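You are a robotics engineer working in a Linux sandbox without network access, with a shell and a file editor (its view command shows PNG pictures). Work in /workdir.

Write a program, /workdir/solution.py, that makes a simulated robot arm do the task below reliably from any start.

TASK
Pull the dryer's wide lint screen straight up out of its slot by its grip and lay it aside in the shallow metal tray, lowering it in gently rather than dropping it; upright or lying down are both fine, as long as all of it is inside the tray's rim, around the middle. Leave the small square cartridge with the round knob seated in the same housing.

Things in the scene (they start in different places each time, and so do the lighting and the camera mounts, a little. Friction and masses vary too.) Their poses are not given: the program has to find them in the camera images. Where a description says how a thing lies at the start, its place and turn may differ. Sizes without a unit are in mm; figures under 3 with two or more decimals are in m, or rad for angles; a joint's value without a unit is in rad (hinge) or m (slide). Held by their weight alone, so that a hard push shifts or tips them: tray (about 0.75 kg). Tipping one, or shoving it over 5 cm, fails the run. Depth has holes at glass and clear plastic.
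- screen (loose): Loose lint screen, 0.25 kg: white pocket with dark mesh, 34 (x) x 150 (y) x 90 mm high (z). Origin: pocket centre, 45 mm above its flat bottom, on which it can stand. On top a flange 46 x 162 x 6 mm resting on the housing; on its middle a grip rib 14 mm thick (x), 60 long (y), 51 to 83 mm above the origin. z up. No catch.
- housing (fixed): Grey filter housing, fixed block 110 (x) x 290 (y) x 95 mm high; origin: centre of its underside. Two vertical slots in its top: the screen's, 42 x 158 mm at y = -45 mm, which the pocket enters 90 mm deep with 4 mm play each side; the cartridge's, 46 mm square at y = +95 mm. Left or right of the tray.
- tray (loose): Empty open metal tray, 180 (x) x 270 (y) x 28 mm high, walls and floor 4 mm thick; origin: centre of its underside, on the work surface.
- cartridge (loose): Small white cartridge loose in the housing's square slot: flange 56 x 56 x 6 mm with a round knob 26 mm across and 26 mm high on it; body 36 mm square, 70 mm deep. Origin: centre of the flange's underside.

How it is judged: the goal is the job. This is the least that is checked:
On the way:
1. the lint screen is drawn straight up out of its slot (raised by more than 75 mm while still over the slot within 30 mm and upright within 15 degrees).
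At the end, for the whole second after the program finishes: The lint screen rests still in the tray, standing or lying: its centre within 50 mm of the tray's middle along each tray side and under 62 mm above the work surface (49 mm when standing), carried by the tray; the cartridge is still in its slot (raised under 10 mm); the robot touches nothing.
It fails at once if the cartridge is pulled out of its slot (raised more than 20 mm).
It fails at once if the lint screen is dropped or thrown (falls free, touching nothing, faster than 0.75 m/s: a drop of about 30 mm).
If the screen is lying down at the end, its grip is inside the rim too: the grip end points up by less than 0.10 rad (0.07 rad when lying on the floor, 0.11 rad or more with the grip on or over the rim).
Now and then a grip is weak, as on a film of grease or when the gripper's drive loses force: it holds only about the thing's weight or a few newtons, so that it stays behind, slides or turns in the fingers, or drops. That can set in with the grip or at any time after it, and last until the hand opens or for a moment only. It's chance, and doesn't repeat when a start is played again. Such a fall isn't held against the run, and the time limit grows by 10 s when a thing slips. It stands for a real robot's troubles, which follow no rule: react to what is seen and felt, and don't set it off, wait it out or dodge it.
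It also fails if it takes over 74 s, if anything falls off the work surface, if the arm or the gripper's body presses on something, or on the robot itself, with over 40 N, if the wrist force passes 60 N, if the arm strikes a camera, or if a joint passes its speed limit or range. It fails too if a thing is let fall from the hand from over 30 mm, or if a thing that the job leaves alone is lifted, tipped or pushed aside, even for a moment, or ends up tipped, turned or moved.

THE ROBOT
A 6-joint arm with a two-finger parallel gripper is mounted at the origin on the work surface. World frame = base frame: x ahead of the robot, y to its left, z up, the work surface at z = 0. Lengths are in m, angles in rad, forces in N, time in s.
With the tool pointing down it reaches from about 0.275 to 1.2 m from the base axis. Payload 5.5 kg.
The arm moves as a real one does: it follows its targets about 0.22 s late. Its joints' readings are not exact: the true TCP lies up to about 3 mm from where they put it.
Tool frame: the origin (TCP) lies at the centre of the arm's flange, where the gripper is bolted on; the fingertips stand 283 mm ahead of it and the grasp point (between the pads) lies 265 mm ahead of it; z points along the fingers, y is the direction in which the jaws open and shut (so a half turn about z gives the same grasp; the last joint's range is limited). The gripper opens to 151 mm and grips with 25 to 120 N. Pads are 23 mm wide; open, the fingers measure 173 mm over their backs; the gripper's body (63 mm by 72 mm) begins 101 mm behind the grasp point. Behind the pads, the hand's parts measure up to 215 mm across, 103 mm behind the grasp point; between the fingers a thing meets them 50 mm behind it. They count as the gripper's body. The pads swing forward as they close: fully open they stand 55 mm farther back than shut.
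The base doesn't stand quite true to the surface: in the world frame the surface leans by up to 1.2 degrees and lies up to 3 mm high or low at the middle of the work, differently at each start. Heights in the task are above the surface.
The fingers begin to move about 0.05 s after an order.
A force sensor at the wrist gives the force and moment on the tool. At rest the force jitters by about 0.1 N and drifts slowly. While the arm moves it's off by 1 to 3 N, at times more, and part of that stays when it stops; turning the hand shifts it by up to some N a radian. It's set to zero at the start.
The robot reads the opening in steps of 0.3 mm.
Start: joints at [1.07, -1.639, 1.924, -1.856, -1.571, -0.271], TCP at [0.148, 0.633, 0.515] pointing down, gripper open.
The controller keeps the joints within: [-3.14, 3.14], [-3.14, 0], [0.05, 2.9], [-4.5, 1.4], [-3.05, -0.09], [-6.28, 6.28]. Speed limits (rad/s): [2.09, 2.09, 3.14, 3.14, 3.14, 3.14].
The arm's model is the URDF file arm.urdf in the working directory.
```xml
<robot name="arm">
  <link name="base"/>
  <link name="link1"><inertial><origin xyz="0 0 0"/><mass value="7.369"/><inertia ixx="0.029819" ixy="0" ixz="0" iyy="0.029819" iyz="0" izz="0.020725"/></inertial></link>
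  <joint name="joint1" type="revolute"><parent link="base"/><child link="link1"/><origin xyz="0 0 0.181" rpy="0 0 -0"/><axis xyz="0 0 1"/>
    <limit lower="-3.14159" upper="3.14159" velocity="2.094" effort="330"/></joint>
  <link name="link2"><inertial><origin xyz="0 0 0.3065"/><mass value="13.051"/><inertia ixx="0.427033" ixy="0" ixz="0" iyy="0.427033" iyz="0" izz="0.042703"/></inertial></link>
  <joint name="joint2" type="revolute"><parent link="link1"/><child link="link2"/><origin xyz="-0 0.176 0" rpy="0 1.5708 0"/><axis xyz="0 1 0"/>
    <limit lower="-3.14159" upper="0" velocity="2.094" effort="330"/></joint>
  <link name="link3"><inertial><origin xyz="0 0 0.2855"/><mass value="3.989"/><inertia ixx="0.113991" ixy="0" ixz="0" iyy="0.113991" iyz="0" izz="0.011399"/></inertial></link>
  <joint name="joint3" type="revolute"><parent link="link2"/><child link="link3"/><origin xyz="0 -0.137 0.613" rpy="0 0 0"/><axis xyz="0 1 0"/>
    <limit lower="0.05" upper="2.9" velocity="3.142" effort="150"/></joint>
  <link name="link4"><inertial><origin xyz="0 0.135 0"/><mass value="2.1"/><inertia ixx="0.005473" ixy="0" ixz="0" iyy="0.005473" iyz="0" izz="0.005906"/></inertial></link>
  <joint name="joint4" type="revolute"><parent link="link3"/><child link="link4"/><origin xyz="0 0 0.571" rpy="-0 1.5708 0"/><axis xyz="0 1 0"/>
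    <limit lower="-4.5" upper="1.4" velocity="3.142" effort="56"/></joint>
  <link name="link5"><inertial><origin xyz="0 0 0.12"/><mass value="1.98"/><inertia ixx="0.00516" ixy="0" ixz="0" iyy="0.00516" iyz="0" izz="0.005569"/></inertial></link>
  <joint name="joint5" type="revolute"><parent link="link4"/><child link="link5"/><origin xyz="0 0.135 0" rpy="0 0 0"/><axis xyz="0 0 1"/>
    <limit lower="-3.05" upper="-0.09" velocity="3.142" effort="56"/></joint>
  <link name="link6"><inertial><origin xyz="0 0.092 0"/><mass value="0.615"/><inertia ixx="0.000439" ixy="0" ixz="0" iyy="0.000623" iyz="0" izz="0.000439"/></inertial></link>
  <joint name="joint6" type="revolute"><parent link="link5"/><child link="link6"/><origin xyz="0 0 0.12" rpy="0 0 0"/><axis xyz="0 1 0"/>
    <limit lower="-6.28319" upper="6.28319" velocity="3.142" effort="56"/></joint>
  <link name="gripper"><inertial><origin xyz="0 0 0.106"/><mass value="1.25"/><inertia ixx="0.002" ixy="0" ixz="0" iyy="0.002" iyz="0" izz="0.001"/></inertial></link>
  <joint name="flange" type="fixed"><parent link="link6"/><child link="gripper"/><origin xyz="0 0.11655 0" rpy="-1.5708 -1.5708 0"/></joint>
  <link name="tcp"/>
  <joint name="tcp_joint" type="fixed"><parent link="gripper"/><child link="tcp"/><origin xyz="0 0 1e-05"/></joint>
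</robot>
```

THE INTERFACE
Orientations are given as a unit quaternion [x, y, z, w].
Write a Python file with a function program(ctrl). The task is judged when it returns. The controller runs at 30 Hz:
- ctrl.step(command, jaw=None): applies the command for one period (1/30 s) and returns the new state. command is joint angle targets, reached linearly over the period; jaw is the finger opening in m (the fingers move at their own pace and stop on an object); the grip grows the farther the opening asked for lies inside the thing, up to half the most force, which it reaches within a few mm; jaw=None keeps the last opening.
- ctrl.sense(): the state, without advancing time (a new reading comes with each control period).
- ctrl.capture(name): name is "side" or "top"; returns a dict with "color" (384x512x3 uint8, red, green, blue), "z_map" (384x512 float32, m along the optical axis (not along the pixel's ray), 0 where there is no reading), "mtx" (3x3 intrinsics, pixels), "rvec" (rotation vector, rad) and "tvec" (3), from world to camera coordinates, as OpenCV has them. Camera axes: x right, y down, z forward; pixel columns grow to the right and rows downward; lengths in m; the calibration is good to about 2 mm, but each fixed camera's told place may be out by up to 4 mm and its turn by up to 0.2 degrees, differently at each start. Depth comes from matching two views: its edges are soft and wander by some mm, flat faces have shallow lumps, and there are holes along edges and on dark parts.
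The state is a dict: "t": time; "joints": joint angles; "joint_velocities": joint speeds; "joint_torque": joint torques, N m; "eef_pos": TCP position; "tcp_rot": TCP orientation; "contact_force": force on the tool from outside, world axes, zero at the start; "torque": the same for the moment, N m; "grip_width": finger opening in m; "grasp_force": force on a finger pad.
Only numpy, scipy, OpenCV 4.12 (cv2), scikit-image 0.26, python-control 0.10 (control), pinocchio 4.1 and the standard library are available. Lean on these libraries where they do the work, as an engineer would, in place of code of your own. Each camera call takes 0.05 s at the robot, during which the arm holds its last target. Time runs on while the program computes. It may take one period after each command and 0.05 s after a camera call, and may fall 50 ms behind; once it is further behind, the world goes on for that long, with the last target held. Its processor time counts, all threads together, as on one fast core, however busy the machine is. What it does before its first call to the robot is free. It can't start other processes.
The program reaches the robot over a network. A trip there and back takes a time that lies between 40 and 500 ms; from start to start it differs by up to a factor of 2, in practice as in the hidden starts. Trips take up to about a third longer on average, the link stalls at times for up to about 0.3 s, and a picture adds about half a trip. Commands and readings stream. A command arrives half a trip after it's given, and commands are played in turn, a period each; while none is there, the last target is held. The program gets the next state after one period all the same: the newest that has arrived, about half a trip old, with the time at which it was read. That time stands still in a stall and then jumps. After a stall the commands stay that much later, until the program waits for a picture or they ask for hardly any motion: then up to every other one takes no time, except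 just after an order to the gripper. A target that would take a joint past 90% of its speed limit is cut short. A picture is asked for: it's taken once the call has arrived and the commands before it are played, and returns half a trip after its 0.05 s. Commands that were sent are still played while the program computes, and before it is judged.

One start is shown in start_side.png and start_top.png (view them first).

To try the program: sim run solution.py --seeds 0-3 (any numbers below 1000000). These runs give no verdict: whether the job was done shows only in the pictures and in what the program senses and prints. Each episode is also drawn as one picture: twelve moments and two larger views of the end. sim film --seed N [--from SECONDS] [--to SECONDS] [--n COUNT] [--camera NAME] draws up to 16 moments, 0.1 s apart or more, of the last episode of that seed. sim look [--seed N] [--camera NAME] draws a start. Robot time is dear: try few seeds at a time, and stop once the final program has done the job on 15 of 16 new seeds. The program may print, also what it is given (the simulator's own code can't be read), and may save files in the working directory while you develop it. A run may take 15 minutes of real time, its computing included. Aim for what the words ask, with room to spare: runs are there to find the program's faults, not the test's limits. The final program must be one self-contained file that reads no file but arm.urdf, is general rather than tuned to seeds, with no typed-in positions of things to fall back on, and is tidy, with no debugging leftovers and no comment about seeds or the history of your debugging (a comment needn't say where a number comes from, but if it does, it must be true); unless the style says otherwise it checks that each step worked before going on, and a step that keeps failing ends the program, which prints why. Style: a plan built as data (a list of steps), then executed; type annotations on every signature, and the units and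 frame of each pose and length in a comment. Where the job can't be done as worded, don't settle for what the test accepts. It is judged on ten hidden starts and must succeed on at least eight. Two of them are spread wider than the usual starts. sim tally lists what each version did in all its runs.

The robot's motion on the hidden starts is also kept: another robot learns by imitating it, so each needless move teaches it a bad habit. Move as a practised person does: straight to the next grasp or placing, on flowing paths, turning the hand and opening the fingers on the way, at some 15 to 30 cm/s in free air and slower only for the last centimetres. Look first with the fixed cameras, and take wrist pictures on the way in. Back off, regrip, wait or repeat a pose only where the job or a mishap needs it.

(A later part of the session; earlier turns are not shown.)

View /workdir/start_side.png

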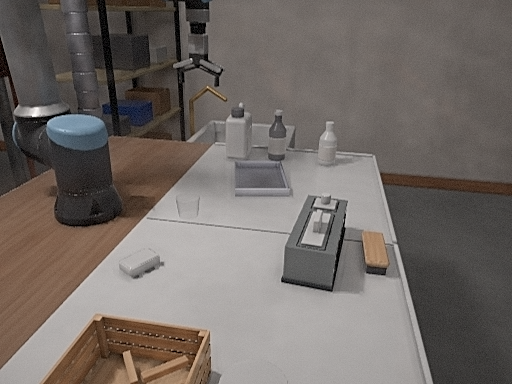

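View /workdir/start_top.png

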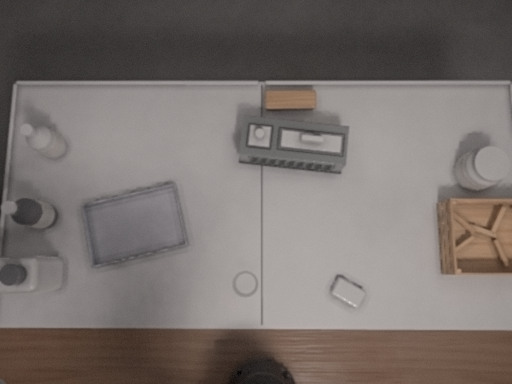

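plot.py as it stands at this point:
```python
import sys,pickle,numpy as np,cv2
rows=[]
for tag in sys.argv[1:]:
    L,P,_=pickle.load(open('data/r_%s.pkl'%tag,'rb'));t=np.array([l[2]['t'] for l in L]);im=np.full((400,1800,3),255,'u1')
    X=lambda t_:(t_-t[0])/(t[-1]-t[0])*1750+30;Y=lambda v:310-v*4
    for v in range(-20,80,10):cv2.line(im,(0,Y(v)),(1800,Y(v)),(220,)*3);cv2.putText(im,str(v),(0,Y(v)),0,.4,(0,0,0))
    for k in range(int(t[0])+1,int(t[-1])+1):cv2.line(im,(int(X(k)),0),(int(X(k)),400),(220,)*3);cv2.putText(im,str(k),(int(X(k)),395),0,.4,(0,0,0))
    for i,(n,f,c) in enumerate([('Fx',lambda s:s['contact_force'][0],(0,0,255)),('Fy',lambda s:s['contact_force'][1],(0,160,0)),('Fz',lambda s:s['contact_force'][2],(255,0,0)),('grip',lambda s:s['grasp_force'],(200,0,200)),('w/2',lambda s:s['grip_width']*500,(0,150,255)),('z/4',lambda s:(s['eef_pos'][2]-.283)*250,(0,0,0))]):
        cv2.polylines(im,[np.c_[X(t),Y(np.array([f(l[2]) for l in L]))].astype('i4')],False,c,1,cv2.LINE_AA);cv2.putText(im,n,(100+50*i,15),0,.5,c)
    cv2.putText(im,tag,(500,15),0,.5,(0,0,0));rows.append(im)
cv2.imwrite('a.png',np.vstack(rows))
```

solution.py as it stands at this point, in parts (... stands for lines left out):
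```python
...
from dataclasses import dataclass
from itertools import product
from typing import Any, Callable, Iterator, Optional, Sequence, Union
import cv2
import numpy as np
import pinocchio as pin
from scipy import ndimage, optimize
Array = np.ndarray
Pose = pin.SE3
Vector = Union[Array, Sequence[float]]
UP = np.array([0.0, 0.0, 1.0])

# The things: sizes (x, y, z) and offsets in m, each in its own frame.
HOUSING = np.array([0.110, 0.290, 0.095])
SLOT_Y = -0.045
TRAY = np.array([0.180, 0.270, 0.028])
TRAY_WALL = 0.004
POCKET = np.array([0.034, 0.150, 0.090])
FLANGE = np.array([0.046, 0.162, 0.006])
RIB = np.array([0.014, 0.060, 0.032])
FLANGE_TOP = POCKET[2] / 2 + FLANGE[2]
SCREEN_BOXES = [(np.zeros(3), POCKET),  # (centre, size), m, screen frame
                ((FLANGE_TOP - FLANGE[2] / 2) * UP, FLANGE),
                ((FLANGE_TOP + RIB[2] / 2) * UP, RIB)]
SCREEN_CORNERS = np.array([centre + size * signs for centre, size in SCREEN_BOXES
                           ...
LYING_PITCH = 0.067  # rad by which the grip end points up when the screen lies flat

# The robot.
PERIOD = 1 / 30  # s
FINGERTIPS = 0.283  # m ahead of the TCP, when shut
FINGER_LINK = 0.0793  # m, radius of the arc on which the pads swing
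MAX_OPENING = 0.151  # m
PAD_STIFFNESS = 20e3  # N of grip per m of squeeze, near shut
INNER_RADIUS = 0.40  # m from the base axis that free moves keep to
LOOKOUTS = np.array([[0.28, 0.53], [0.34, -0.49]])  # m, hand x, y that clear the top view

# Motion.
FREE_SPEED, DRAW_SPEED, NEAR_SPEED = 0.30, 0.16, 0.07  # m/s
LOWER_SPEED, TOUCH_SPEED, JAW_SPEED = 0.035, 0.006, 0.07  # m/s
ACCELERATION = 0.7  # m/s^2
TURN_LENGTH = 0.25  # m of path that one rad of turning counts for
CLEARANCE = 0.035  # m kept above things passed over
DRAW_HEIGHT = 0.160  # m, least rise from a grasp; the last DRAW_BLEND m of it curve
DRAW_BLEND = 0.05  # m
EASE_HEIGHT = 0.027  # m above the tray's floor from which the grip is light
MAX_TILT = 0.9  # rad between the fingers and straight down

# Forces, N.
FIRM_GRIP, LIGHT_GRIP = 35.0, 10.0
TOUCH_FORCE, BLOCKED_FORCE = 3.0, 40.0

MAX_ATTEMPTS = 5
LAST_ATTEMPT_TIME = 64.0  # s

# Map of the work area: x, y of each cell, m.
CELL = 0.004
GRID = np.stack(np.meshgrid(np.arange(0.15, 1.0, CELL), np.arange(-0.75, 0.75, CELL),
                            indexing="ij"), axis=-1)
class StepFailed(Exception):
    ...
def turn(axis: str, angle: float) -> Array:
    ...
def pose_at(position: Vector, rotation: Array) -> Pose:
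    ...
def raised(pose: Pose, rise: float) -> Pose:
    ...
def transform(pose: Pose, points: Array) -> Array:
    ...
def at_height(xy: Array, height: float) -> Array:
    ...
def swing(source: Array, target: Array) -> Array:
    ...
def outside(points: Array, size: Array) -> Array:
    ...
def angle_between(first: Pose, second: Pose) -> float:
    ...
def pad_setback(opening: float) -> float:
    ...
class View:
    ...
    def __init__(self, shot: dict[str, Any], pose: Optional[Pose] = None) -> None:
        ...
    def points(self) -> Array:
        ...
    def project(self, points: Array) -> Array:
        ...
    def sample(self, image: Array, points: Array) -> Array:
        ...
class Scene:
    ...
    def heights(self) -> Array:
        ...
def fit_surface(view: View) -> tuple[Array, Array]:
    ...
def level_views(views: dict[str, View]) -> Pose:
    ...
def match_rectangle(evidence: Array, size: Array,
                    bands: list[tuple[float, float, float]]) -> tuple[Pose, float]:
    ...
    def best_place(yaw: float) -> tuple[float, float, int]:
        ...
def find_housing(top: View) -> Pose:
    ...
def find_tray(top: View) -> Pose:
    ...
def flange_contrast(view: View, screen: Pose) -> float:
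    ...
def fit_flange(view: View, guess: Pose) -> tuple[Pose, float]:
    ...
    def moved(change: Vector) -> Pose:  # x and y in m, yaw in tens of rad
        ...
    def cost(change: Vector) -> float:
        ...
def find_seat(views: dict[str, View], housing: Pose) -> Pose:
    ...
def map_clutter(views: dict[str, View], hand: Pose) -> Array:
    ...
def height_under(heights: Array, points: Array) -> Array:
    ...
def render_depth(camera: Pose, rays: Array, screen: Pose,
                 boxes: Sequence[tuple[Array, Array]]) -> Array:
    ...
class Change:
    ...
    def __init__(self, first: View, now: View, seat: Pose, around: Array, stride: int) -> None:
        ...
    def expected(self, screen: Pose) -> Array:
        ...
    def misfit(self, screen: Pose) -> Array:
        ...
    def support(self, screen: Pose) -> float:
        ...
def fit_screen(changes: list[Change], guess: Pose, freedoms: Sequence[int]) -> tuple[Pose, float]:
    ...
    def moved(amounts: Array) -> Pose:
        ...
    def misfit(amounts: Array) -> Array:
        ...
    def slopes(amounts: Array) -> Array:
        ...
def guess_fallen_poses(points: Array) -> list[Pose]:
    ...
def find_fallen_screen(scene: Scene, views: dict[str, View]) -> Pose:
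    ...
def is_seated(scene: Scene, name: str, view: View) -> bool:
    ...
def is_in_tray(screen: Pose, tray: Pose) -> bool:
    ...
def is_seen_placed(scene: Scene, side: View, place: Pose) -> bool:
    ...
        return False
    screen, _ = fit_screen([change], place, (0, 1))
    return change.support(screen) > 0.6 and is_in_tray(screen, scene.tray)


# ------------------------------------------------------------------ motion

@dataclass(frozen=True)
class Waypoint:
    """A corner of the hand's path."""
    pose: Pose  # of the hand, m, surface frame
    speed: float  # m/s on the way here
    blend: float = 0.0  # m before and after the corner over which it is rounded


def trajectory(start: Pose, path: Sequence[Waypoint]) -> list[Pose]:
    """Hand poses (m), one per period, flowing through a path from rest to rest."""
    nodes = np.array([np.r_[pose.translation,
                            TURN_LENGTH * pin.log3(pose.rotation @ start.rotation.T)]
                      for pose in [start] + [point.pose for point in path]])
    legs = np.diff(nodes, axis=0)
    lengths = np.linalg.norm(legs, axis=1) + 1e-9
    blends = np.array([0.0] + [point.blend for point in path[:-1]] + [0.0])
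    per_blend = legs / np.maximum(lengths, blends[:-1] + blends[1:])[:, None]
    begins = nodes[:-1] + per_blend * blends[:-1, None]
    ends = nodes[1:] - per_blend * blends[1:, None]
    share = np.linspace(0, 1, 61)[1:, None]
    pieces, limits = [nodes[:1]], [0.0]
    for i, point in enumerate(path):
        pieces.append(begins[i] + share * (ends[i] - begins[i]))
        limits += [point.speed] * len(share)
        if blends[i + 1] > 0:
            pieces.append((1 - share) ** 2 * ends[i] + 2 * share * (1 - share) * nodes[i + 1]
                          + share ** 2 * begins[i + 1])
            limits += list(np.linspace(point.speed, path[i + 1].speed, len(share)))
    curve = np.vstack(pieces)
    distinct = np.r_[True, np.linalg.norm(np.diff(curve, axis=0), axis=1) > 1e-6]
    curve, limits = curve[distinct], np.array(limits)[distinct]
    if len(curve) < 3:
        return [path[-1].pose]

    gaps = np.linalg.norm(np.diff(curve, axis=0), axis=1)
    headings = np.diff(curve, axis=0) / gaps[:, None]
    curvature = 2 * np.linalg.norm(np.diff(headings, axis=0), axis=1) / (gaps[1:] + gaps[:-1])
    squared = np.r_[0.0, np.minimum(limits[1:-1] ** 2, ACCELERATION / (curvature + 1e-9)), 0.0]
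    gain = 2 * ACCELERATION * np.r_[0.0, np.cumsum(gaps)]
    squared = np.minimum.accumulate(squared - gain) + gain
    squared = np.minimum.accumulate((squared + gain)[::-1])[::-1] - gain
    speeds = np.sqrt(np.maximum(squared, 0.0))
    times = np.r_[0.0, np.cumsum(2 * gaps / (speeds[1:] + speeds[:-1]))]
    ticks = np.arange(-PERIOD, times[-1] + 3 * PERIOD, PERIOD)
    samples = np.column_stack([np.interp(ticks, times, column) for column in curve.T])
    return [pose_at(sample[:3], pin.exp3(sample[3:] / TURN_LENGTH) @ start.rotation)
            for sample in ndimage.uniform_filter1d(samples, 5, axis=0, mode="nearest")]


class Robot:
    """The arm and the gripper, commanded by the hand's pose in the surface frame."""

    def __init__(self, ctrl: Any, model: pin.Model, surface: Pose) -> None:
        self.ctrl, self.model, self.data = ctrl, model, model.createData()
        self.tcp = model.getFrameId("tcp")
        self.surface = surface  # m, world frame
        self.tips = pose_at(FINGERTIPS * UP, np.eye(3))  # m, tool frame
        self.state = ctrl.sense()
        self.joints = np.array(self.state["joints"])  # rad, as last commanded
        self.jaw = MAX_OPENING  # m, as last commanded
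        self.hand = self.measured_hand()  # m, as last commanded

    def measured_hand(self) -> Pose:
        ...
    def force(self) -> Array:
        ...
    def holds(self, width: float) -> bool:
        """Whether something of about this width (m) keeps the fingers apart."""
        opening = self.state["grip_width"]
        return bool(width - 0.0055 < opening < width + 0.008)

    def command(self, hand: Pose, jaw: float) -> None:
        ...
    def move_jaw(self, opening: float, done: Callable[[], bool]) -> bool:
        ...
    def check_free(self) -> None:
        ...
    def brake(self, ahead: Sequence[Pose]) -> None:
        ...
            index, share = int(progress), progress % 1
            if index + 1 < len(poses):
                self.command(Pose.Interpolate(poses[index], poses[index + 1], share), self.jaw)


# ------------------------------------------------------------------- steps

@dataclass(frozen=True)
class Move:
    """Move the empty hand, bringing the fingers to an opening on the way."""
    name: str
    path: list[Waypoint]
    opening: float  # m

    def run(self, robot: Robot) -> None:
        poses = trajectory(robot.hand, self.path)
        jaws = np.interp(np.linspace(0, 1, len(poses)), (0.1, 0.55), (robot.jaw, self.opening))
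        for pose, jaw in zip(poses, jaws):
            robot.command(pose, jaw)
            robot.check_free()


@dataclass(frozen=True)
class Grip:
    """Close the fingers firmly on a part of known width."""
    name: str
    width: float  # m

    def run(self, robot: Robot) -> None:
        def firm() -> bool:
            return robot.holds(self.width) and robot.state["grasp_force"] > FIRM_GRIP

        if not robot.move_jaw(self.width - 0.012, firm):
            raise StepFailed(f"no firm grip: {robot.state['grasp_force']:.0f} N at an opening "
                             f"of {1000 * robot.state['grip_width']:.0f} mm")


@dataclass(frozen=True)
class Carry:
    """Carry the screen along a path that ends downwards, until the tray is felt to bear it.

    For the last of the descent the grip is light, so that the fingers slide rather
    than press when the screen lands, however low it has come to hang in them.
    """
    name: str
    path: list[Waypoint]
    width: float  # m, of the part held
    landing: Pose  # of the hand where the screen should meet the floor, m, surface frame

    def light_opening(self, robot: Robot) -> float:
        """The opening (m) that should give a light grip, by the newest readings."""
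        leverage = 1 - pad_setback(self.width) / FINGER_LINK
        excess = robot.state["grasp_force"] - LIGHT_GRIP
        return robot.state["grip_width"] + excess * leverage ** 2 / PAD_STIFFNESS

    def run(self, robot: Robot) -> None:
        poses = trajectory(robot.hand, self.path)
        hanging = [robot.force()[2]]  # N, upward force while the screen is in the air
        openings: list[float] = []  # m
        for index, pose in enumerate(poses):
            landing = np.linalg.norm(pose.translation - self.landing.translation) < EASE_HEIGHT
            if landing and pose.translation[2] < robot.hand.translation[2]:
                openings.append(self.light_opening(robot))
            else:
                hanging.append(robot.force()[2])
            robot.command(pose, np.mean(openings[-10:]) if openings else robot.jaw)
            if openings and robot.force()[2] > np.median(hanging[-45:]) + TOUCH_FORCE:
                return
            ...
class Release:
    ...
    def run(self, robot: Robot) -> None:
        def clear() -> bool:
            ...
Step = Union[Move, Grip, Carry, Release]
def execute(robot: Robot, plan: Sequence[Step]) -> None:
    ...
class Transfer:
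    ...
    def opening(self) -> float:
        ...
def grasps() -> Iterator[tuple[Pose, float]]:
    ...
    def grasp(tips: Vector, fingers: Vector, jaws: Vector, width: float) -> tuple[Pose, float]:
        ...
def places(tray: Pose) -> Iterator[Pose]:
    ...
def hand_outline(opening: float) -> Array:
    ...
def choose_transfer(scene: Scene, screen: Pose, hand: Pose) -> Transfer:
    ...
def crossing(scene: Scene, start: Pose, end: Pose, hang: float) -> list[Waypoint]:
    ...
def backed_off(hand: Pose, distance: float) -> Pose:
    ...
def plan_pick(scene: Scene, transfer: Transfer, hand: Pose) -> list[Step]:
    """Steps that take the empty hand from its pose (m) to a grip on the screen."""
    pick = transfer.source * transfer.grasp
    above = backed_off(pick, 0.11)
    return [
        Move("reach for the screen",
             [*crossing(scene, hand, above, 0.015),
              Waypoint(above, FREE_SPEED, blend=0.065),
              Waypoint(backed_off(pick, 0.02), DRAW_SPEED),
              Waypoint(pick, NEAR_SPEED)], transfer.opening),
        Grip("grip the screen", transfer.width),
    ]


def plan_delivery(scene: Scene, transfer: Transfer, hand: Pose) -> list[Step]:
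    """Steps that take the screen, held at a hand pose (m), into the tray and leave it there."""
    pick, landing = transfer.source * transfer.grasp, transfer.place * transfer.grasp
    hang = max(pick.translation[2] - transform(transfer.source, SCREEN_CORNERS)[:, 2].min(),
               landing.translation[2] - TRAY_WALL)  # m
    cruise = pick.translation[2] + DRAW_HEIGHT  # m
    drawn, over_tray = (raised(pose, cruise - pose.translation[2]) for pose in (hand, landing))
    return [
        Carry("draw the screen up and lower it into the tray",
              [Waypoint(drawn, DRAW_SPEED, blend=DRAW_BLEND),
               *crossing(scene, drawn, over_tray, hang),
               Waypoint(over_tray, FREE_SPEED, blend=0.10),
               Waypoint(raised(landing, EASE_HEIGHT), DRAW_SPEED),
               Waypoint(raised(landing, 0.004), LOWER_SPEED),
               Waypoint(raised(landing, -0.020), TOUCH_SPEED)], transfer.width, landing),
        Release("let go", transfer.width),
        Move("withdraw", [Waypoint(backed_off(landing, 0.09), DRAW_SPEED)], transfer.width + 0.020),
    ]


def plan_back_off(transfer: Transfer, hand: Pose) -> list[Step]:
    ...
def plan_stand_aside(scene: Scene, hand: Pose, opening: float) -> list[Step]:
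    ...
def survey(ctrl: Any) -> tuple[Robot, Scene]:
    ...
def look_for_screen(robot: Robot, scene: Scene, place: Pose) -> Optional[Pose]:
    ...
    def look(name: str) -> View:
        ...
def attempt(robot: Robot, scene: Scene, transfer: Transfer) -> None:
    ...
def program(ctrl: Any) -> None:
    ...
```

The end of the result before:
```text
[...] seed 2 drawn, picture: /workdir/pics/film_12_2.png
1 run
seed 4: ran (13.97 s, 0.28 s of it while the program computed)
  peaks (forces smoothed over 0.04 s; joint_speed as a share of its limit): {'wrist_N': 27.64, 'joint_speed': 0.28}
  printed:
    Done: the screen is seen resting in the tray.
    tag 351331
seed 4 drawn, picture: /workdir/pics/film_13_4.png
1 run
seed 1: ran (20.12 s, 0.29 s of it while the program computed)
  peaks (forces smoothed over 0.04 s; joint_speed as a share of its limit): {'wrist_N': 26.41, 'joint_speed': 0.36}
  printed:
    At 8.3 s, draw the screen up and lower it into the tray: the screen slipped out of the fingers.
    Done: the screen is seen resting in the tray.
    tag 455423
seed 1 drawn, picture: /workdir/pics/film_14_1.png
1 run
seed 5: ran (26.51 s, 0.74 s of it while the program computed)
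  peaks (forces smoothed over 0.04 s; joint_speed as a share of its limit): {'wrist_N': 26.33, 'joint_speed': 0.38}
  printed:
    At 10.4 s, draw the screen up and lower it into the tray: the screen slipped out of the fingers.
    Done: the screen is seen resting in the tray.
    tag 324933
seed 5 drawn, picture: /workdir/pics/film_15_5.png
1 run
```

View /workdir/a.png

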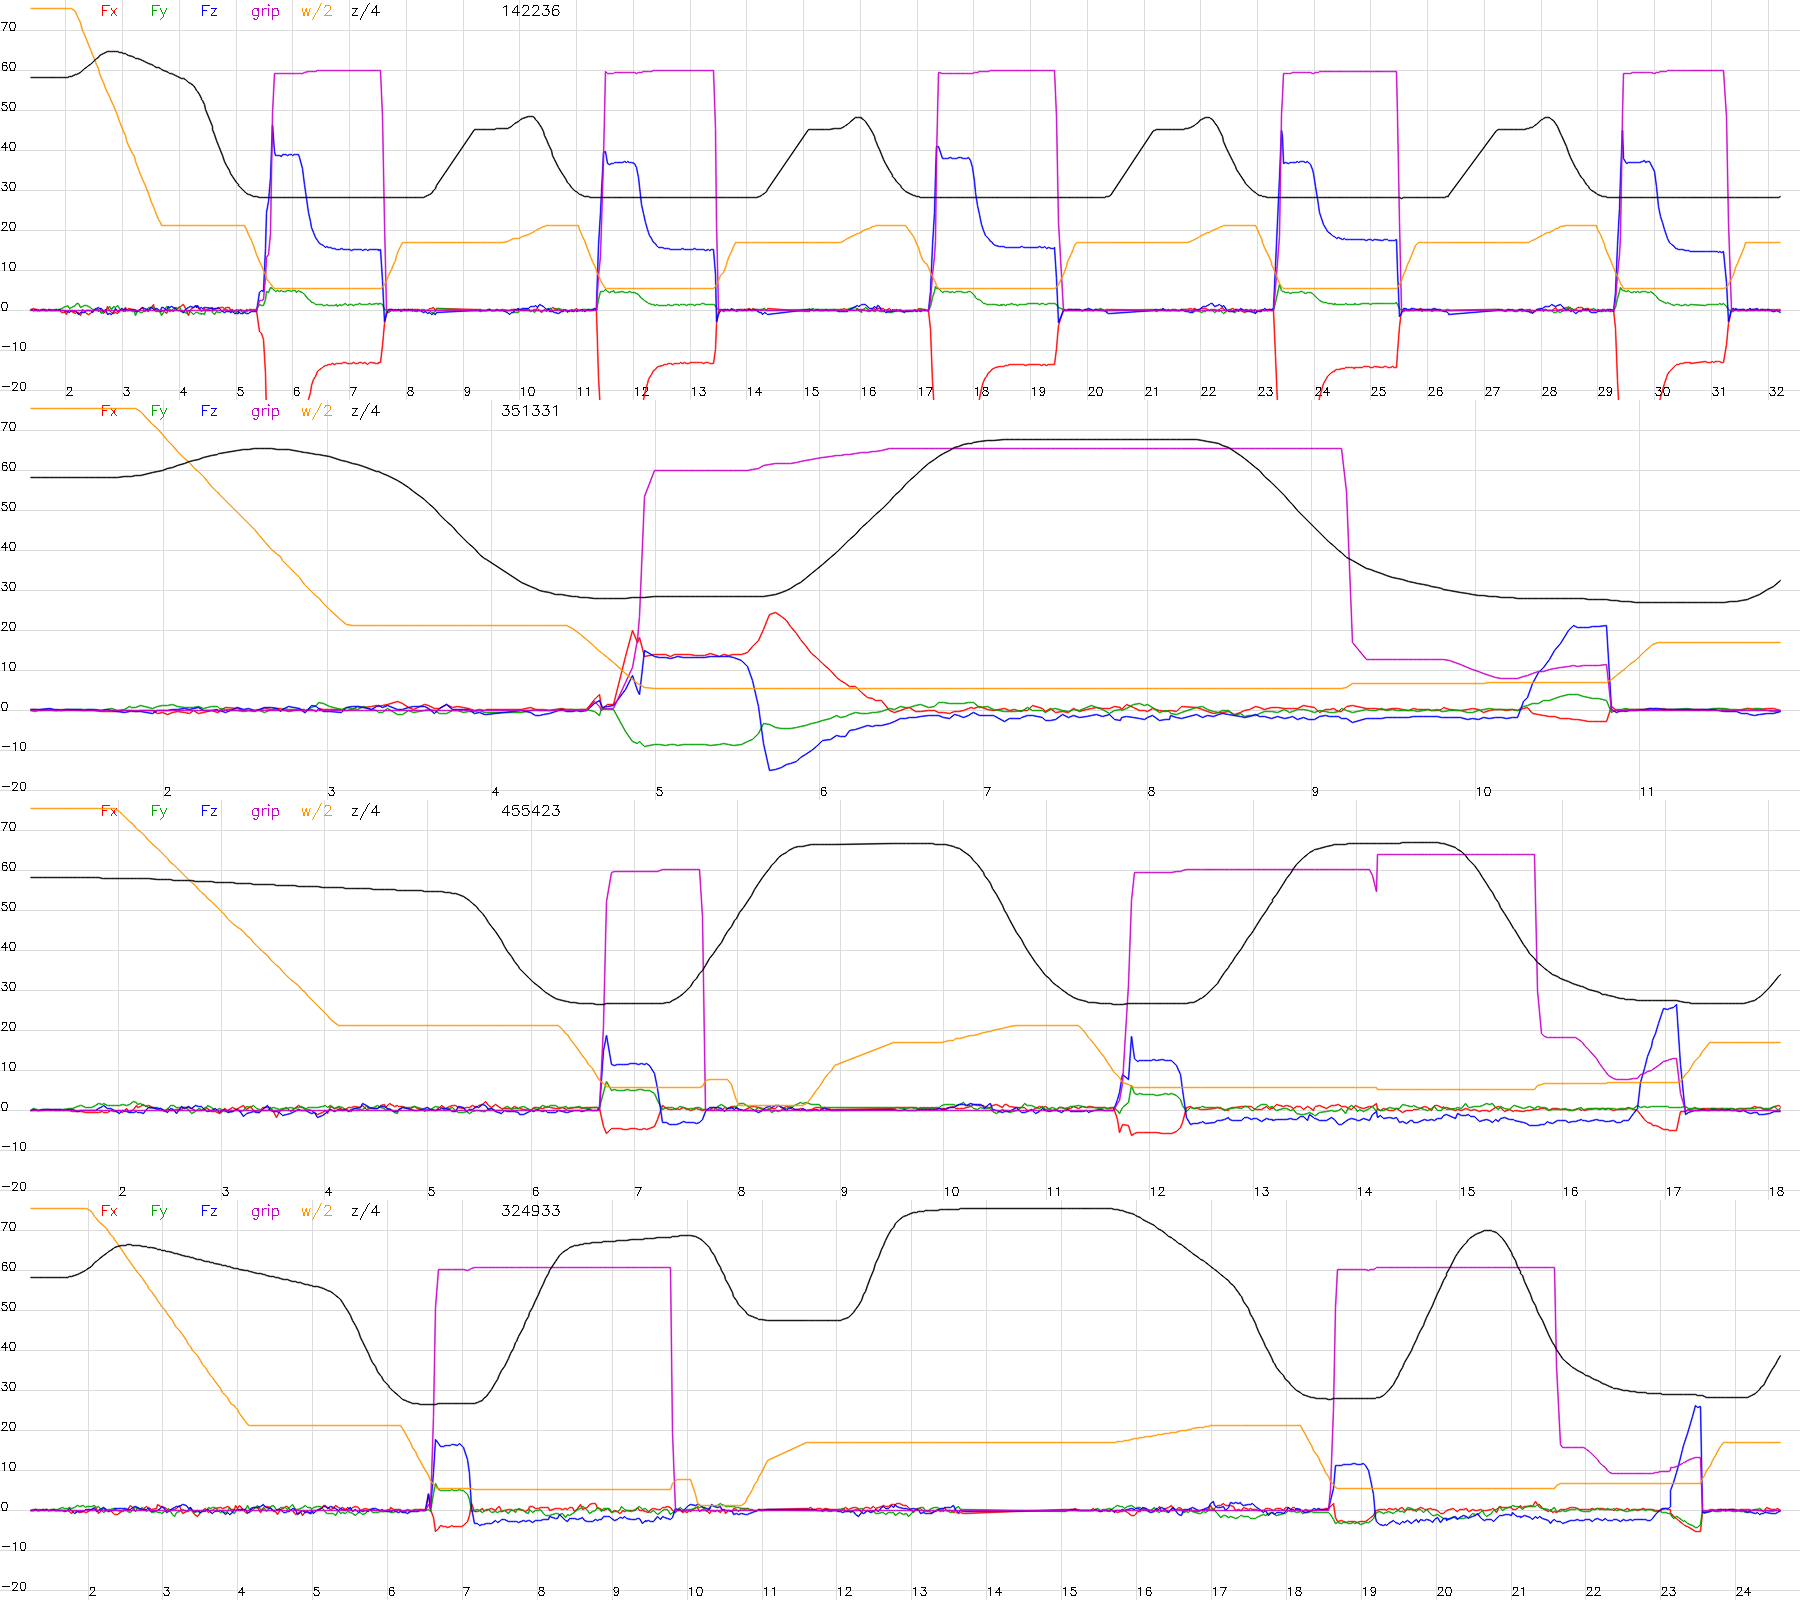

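```bash
cd /workdir; python3 - <<'E'
s=open('solution.py').read()
a=s.index('@dataclass(frozen=True)\nclass Grip');b=s.index('@dataclass(frozen=True)\nclass Release')
s=s[:a]+'''@dataclass(frozen=True)
class Grip:
    """Close on a part of known width: only snugly, so as not to wedge the screen in its slot."""
    name: str
    width: float  # m

    def run(self, robot: Robot) -> None:
        felt: list[bool] = []

        def steady() -> bool:
            felt.append(robot.holds(self.width) and robot.state["grasp_force"] > GRIP_FORCE)
            return sum(felt[-3:]) == 3

        if not robot.move_jaw(self.width - SNUG_SQUEEZE, steady):
            raise StepFailed(f"no grip: {robot.state['grasp_force']:.0f} N at an opening "
                             f"of {1000 * robot.state['grip_width']:.0f} mm")


@dataclass(frozen=True)
class Carry:
    """Carry the screen along a path that ends downwards, until the tray is felt to bear it.

    As the lift begins the grip tightens and the hand gives way to any sideways push
    from the slot. For the last of the descent the grip is light, so that the fingers
    slide rather than press when the screen lands, however low it has come to hang.
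    """
    name: str
    path: list[Waypoint]
    width: float  # m, of the part held
    landing: Pose  # of the hand where the screen should meet the floor, m, surface frame

    def run(self, robot: Robot) -> None:
        poses = trajectory(robot.hand, self.path)
        times = PERIOD * np.arange(1, len(poses) + 1)
        give = at_height(np.clip(robot.force()[:2] / SIDE_STIFFNESS, -SLOT_PLAY, SLOT_PLAY), 0.0)
        poses = [pose_at(pose.translation + share * give, pose.rotation) for pose, share
                 in zip(poses, np.interp(times, (0.0, 0.15, 1.0, 2.0), (0, 1, 1, 0)))]
        squeezes = np.interp(times, (0.2, 0.5), (SNUG_SQUEEZE, FIRM_SQUEEZE))
        hanging = [robot.force()[2]]  # N, upward force while the screen is in the air
        setting_down = False
        for index, pose in enumerate(poses):
            near = np.linalg.norm(pose.translation - self.landing.translation) < EASE_HEIGHT
            setting_down |= bool(near and pose.translation[2] < robot.hand.translation[2])
            robot.command(pose, self.width - (LIGHT_SQUEEZE if setting_down else squeezes[index]))
            if not setting_down:
                hanging.append(robot.force()[2])
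            elif robot.force()[2] > np.median(hanging[-45:]) + TOUCH_FORCE:
                return
            if not robot.holds(self.width):
                robot.brake(poses[index + 1:])
                raise StepFailed("the screen slipped out of the fingers")
            robot.check_free()
        raise StepFailed("the tray's floor was not felt")


'''+s[b:]
def R(a,b):
    global s
    assert s.count(a)==1,a
    s=s.replace(a,b)
R('PAD_STIFFNESS = 20e3  # N of grip per m of squeeze, near shut\n','SIDE_STIFFNESS = 4e3  # N of sideways push per m that the hand gives way\n')
R('SLOT_Y = -0.045','SLOT_Y, SLOT_PLAY = -0.045, 0.004')
R('''# Forces, N.
FIRM_GRIP, LIGHT_GRIP = 35.0, 10.0
TOUCH_FORCE, BLOCKED_FORCE = 3.0, 40.0''','''# How far (m) inside the part held the opening asked for lies.
LIGHT_SQUEEZE, SNUG_SQUEEZE, FIRM_SQUEEZE = 0.0005, 0.001, 0.012
# Forces (N) that count as a grip, as a touch on the tray and as a blocked hand.
GRIP_FORCE, TOUCH_FORCE, BLOCKED_FORCE = 6.0, 3.0, 42.0''')
R("EASE_HEIGHT = 0.027  # m above the tray's floor from which the grip is light","LOWER_HEIGHT = 0.027  # m above the tray's floor from which the screen is lowered slowly\nEASE_HEIGHT = 0.019  # m above it at which the light grip is asked for")
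R('width - 0.0055 < opening < width + 0.008','abs(opening - width) < 0.007')
R('''        opening = self.state["grip_width"]
        return bool(abs(opening - width) < 0.007)''','''        return bool(-0.008 < self.state["grip_width"] - width < 0.004)''')
R('raised(landing, EASE_HEIGHT)','raised(landing, LOWER_HEIGHT)')
R('raised(landing, 0.004)','raised(landing, 0.003)')
R('0.035, 0.006, 0.07','0.035, 0.005, 0.07')
R('above = backed_off(pick, 0.11)','above = backed_off(pick, min(0.11, np.linalg.norm(hand.translation - pick.translation)))')
open('solution.py','w').write(s)
E
cat > t.sh <<'X'
t(){ (cat solution.py wrap.txt; echo "$2") > dev.py; sim run dev.py --seeds $1 | tee -a log; }
rm -f log
OFF='_fs=find_seat
def find_seat(v,h):
    p=_fs(v,h);return pose_at(p.translation+[DX,DY,0],p.rotation)
'
DROP='
def HOOK(s,j):
    s.n=getattr(s,"n",0)+(j<.003)
    if N<s.n<N+9 and j<.003: return .0152
    return j
_ff=find_fallen_screen
def find_fallen_screen(a,b):
    p=_ff(a,b);print("fallen",p.translation.round(3),p.rotation[2].round(2));return p
_ct=choose_transfer
def choose_transfer(*a):
    t=_ct(*a);print("grasp",t.width,t.grasp.translation.round(3));return t
'
X
. t.sh
t 2 "$OFF
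DX,DY=.005,.004"
t 0 "$DROP
N=27"
t 3 "$DROP
N=33"
t 1 "$DROP
N=40"
python3 plot.py $(awk '/tag/{print $2}' log)
```

View /workdir/a.png

```text
seed 2: ran (28.74 s, 0.29 s of it while the program computed)
  peaks (forces smoothed over 0.04 s; joint_speed as a share of its limit): {'wrist_N': 45.16, 'joint_speed': 0.32}
  printed:
    At 6.4 s, draw the screen up and lower it into the tray: the hand is blocked.
    At 11.0 s, draw the screen up and lower it into the tray: the hand is blocked.
    At 15.7 s, draw the screen up and lower it into the tray: the hand is blocked.
    At 20.5 s, draw the screen up and lower it into the tray: the hand is blocked.
    At 25.2 s, draw the screen up and lower it into the tray: the hand is blocked.
    Stopped: the screen is not in the tray after 5 attempts.
    tag 142236
seed 2 drawn, picture: /workdir/pics/film_16_2.png
1 run
seed 0: ran (26.27 s, 0.72 s of it while the program computed)
  peaks (forces smoothed over 0.04 s; joint_speed as a share of its limit): {'wrist_N': 21.45, 'joint_speed': 0.36}
  printed:
    grasp 0.014 [0.    0.    0.061]
    At 8.5 s, draw the screen up and lower it into the tray: the screen slipped out of the fingers.
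    fallen [0.633 0.023 0.109] [-0.05 -0.64  0.77]
    grasp 0.014 [0.    0.004 0.062]
    Done: the screen is seen resting in the tray.
    tag 253419
seed 0 drawn, picture: /workdir/pics/film_17_0.png
1 run
seed 3: ran (24.87 s, 0.72 s of it while the program computed)
  peaks (forces smoothed over 0.04 s; joint_speed as a share of its limit): {'wrist_N': 12.65, 'joint_speed': 0.38}
  printed:
    grasp 0.014 [0.    0.    0.061]
    At 8.5 s, draw the screen up and lower it into the tray: the screen slipped out of the fingers.
    fallen [ 0.584 -0.06   0.018] [-1.    0.03  0.06]
    grasp 0.06 [0.016 0.    0.07 ]
    Done: the screen is seen resting in the tray.
    tag 385608
seed 3 drawn, picture: /workdir/pics/film_18_3.png
1 run
seed 1: ran (25.07 s, 0.68 s of it while the program computed)
  peaks (forces smoothed over 0.04 s; joint_speed as a share of its limit): {'wrist_N': 27.45, 'joint_speed': 0.36}
  printed:
    grasp 0.014 [0.    0.    0.061]
    At 9.6 s, draw the screen up and lower it into the tray: the screen slipped out of the fingers.
    fallen [0.404 0.179 0.039] [-0.98 -0.01 -0.2 ]
    grasp 0.096 [0.022 0.052 0.003]
    Done: the screen is seen resting in the tray.
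    tag 455423
seed 1 drawn, picture: /workdir/pics/film_19_1.png
1 run
```

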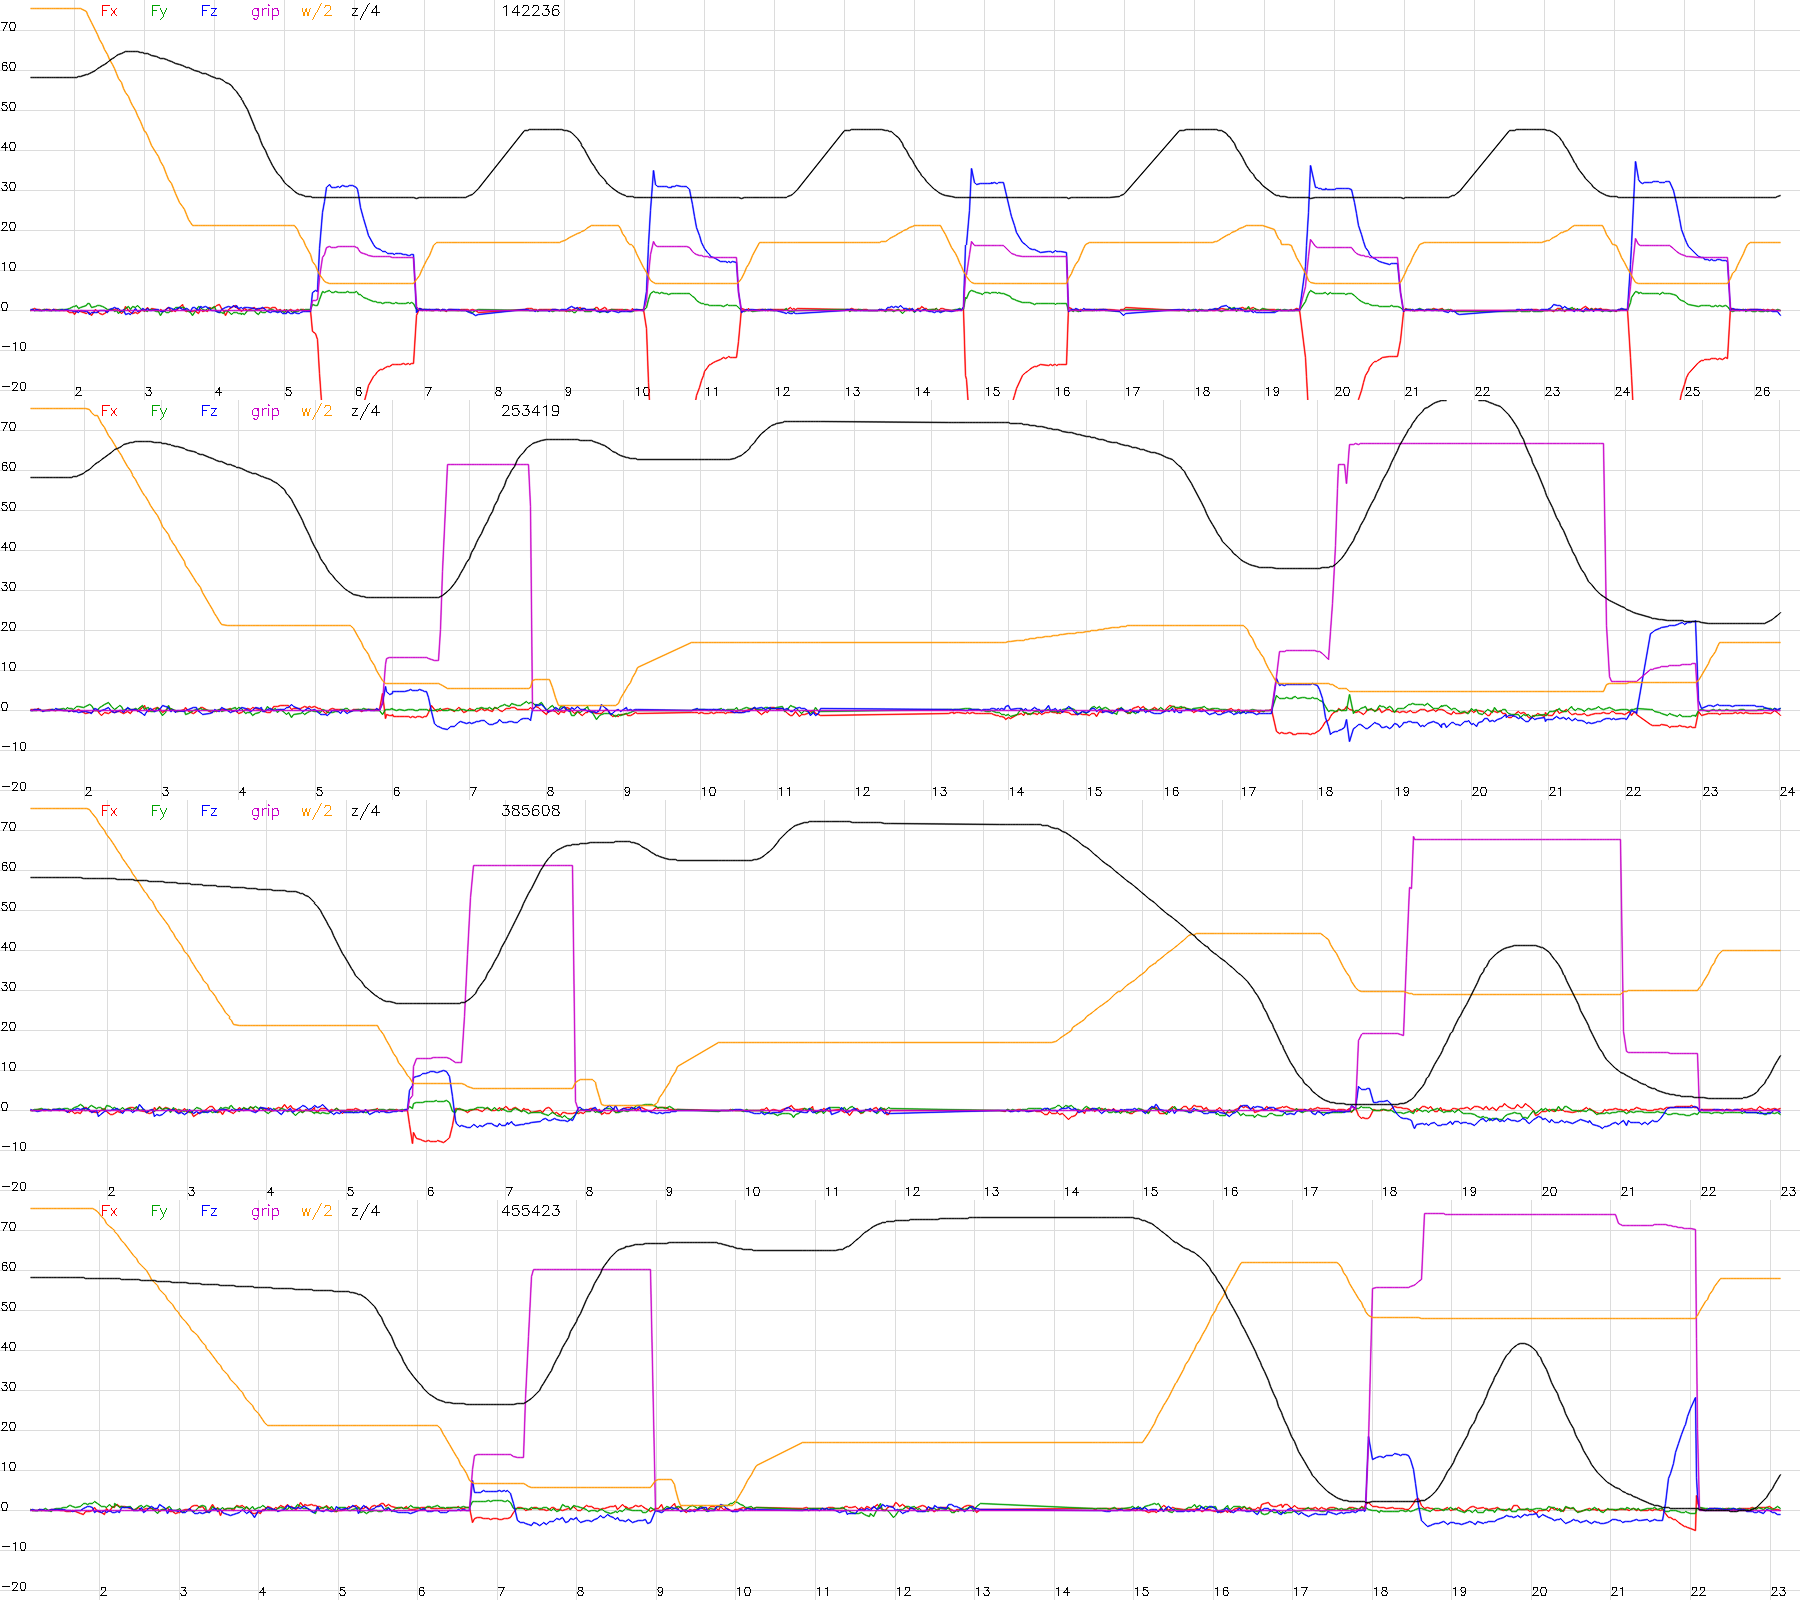

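View /workdir/pics/film_17_0.png

View /workdir/pics/film_18_3.png

View /workdir/pics/film_19_1.png

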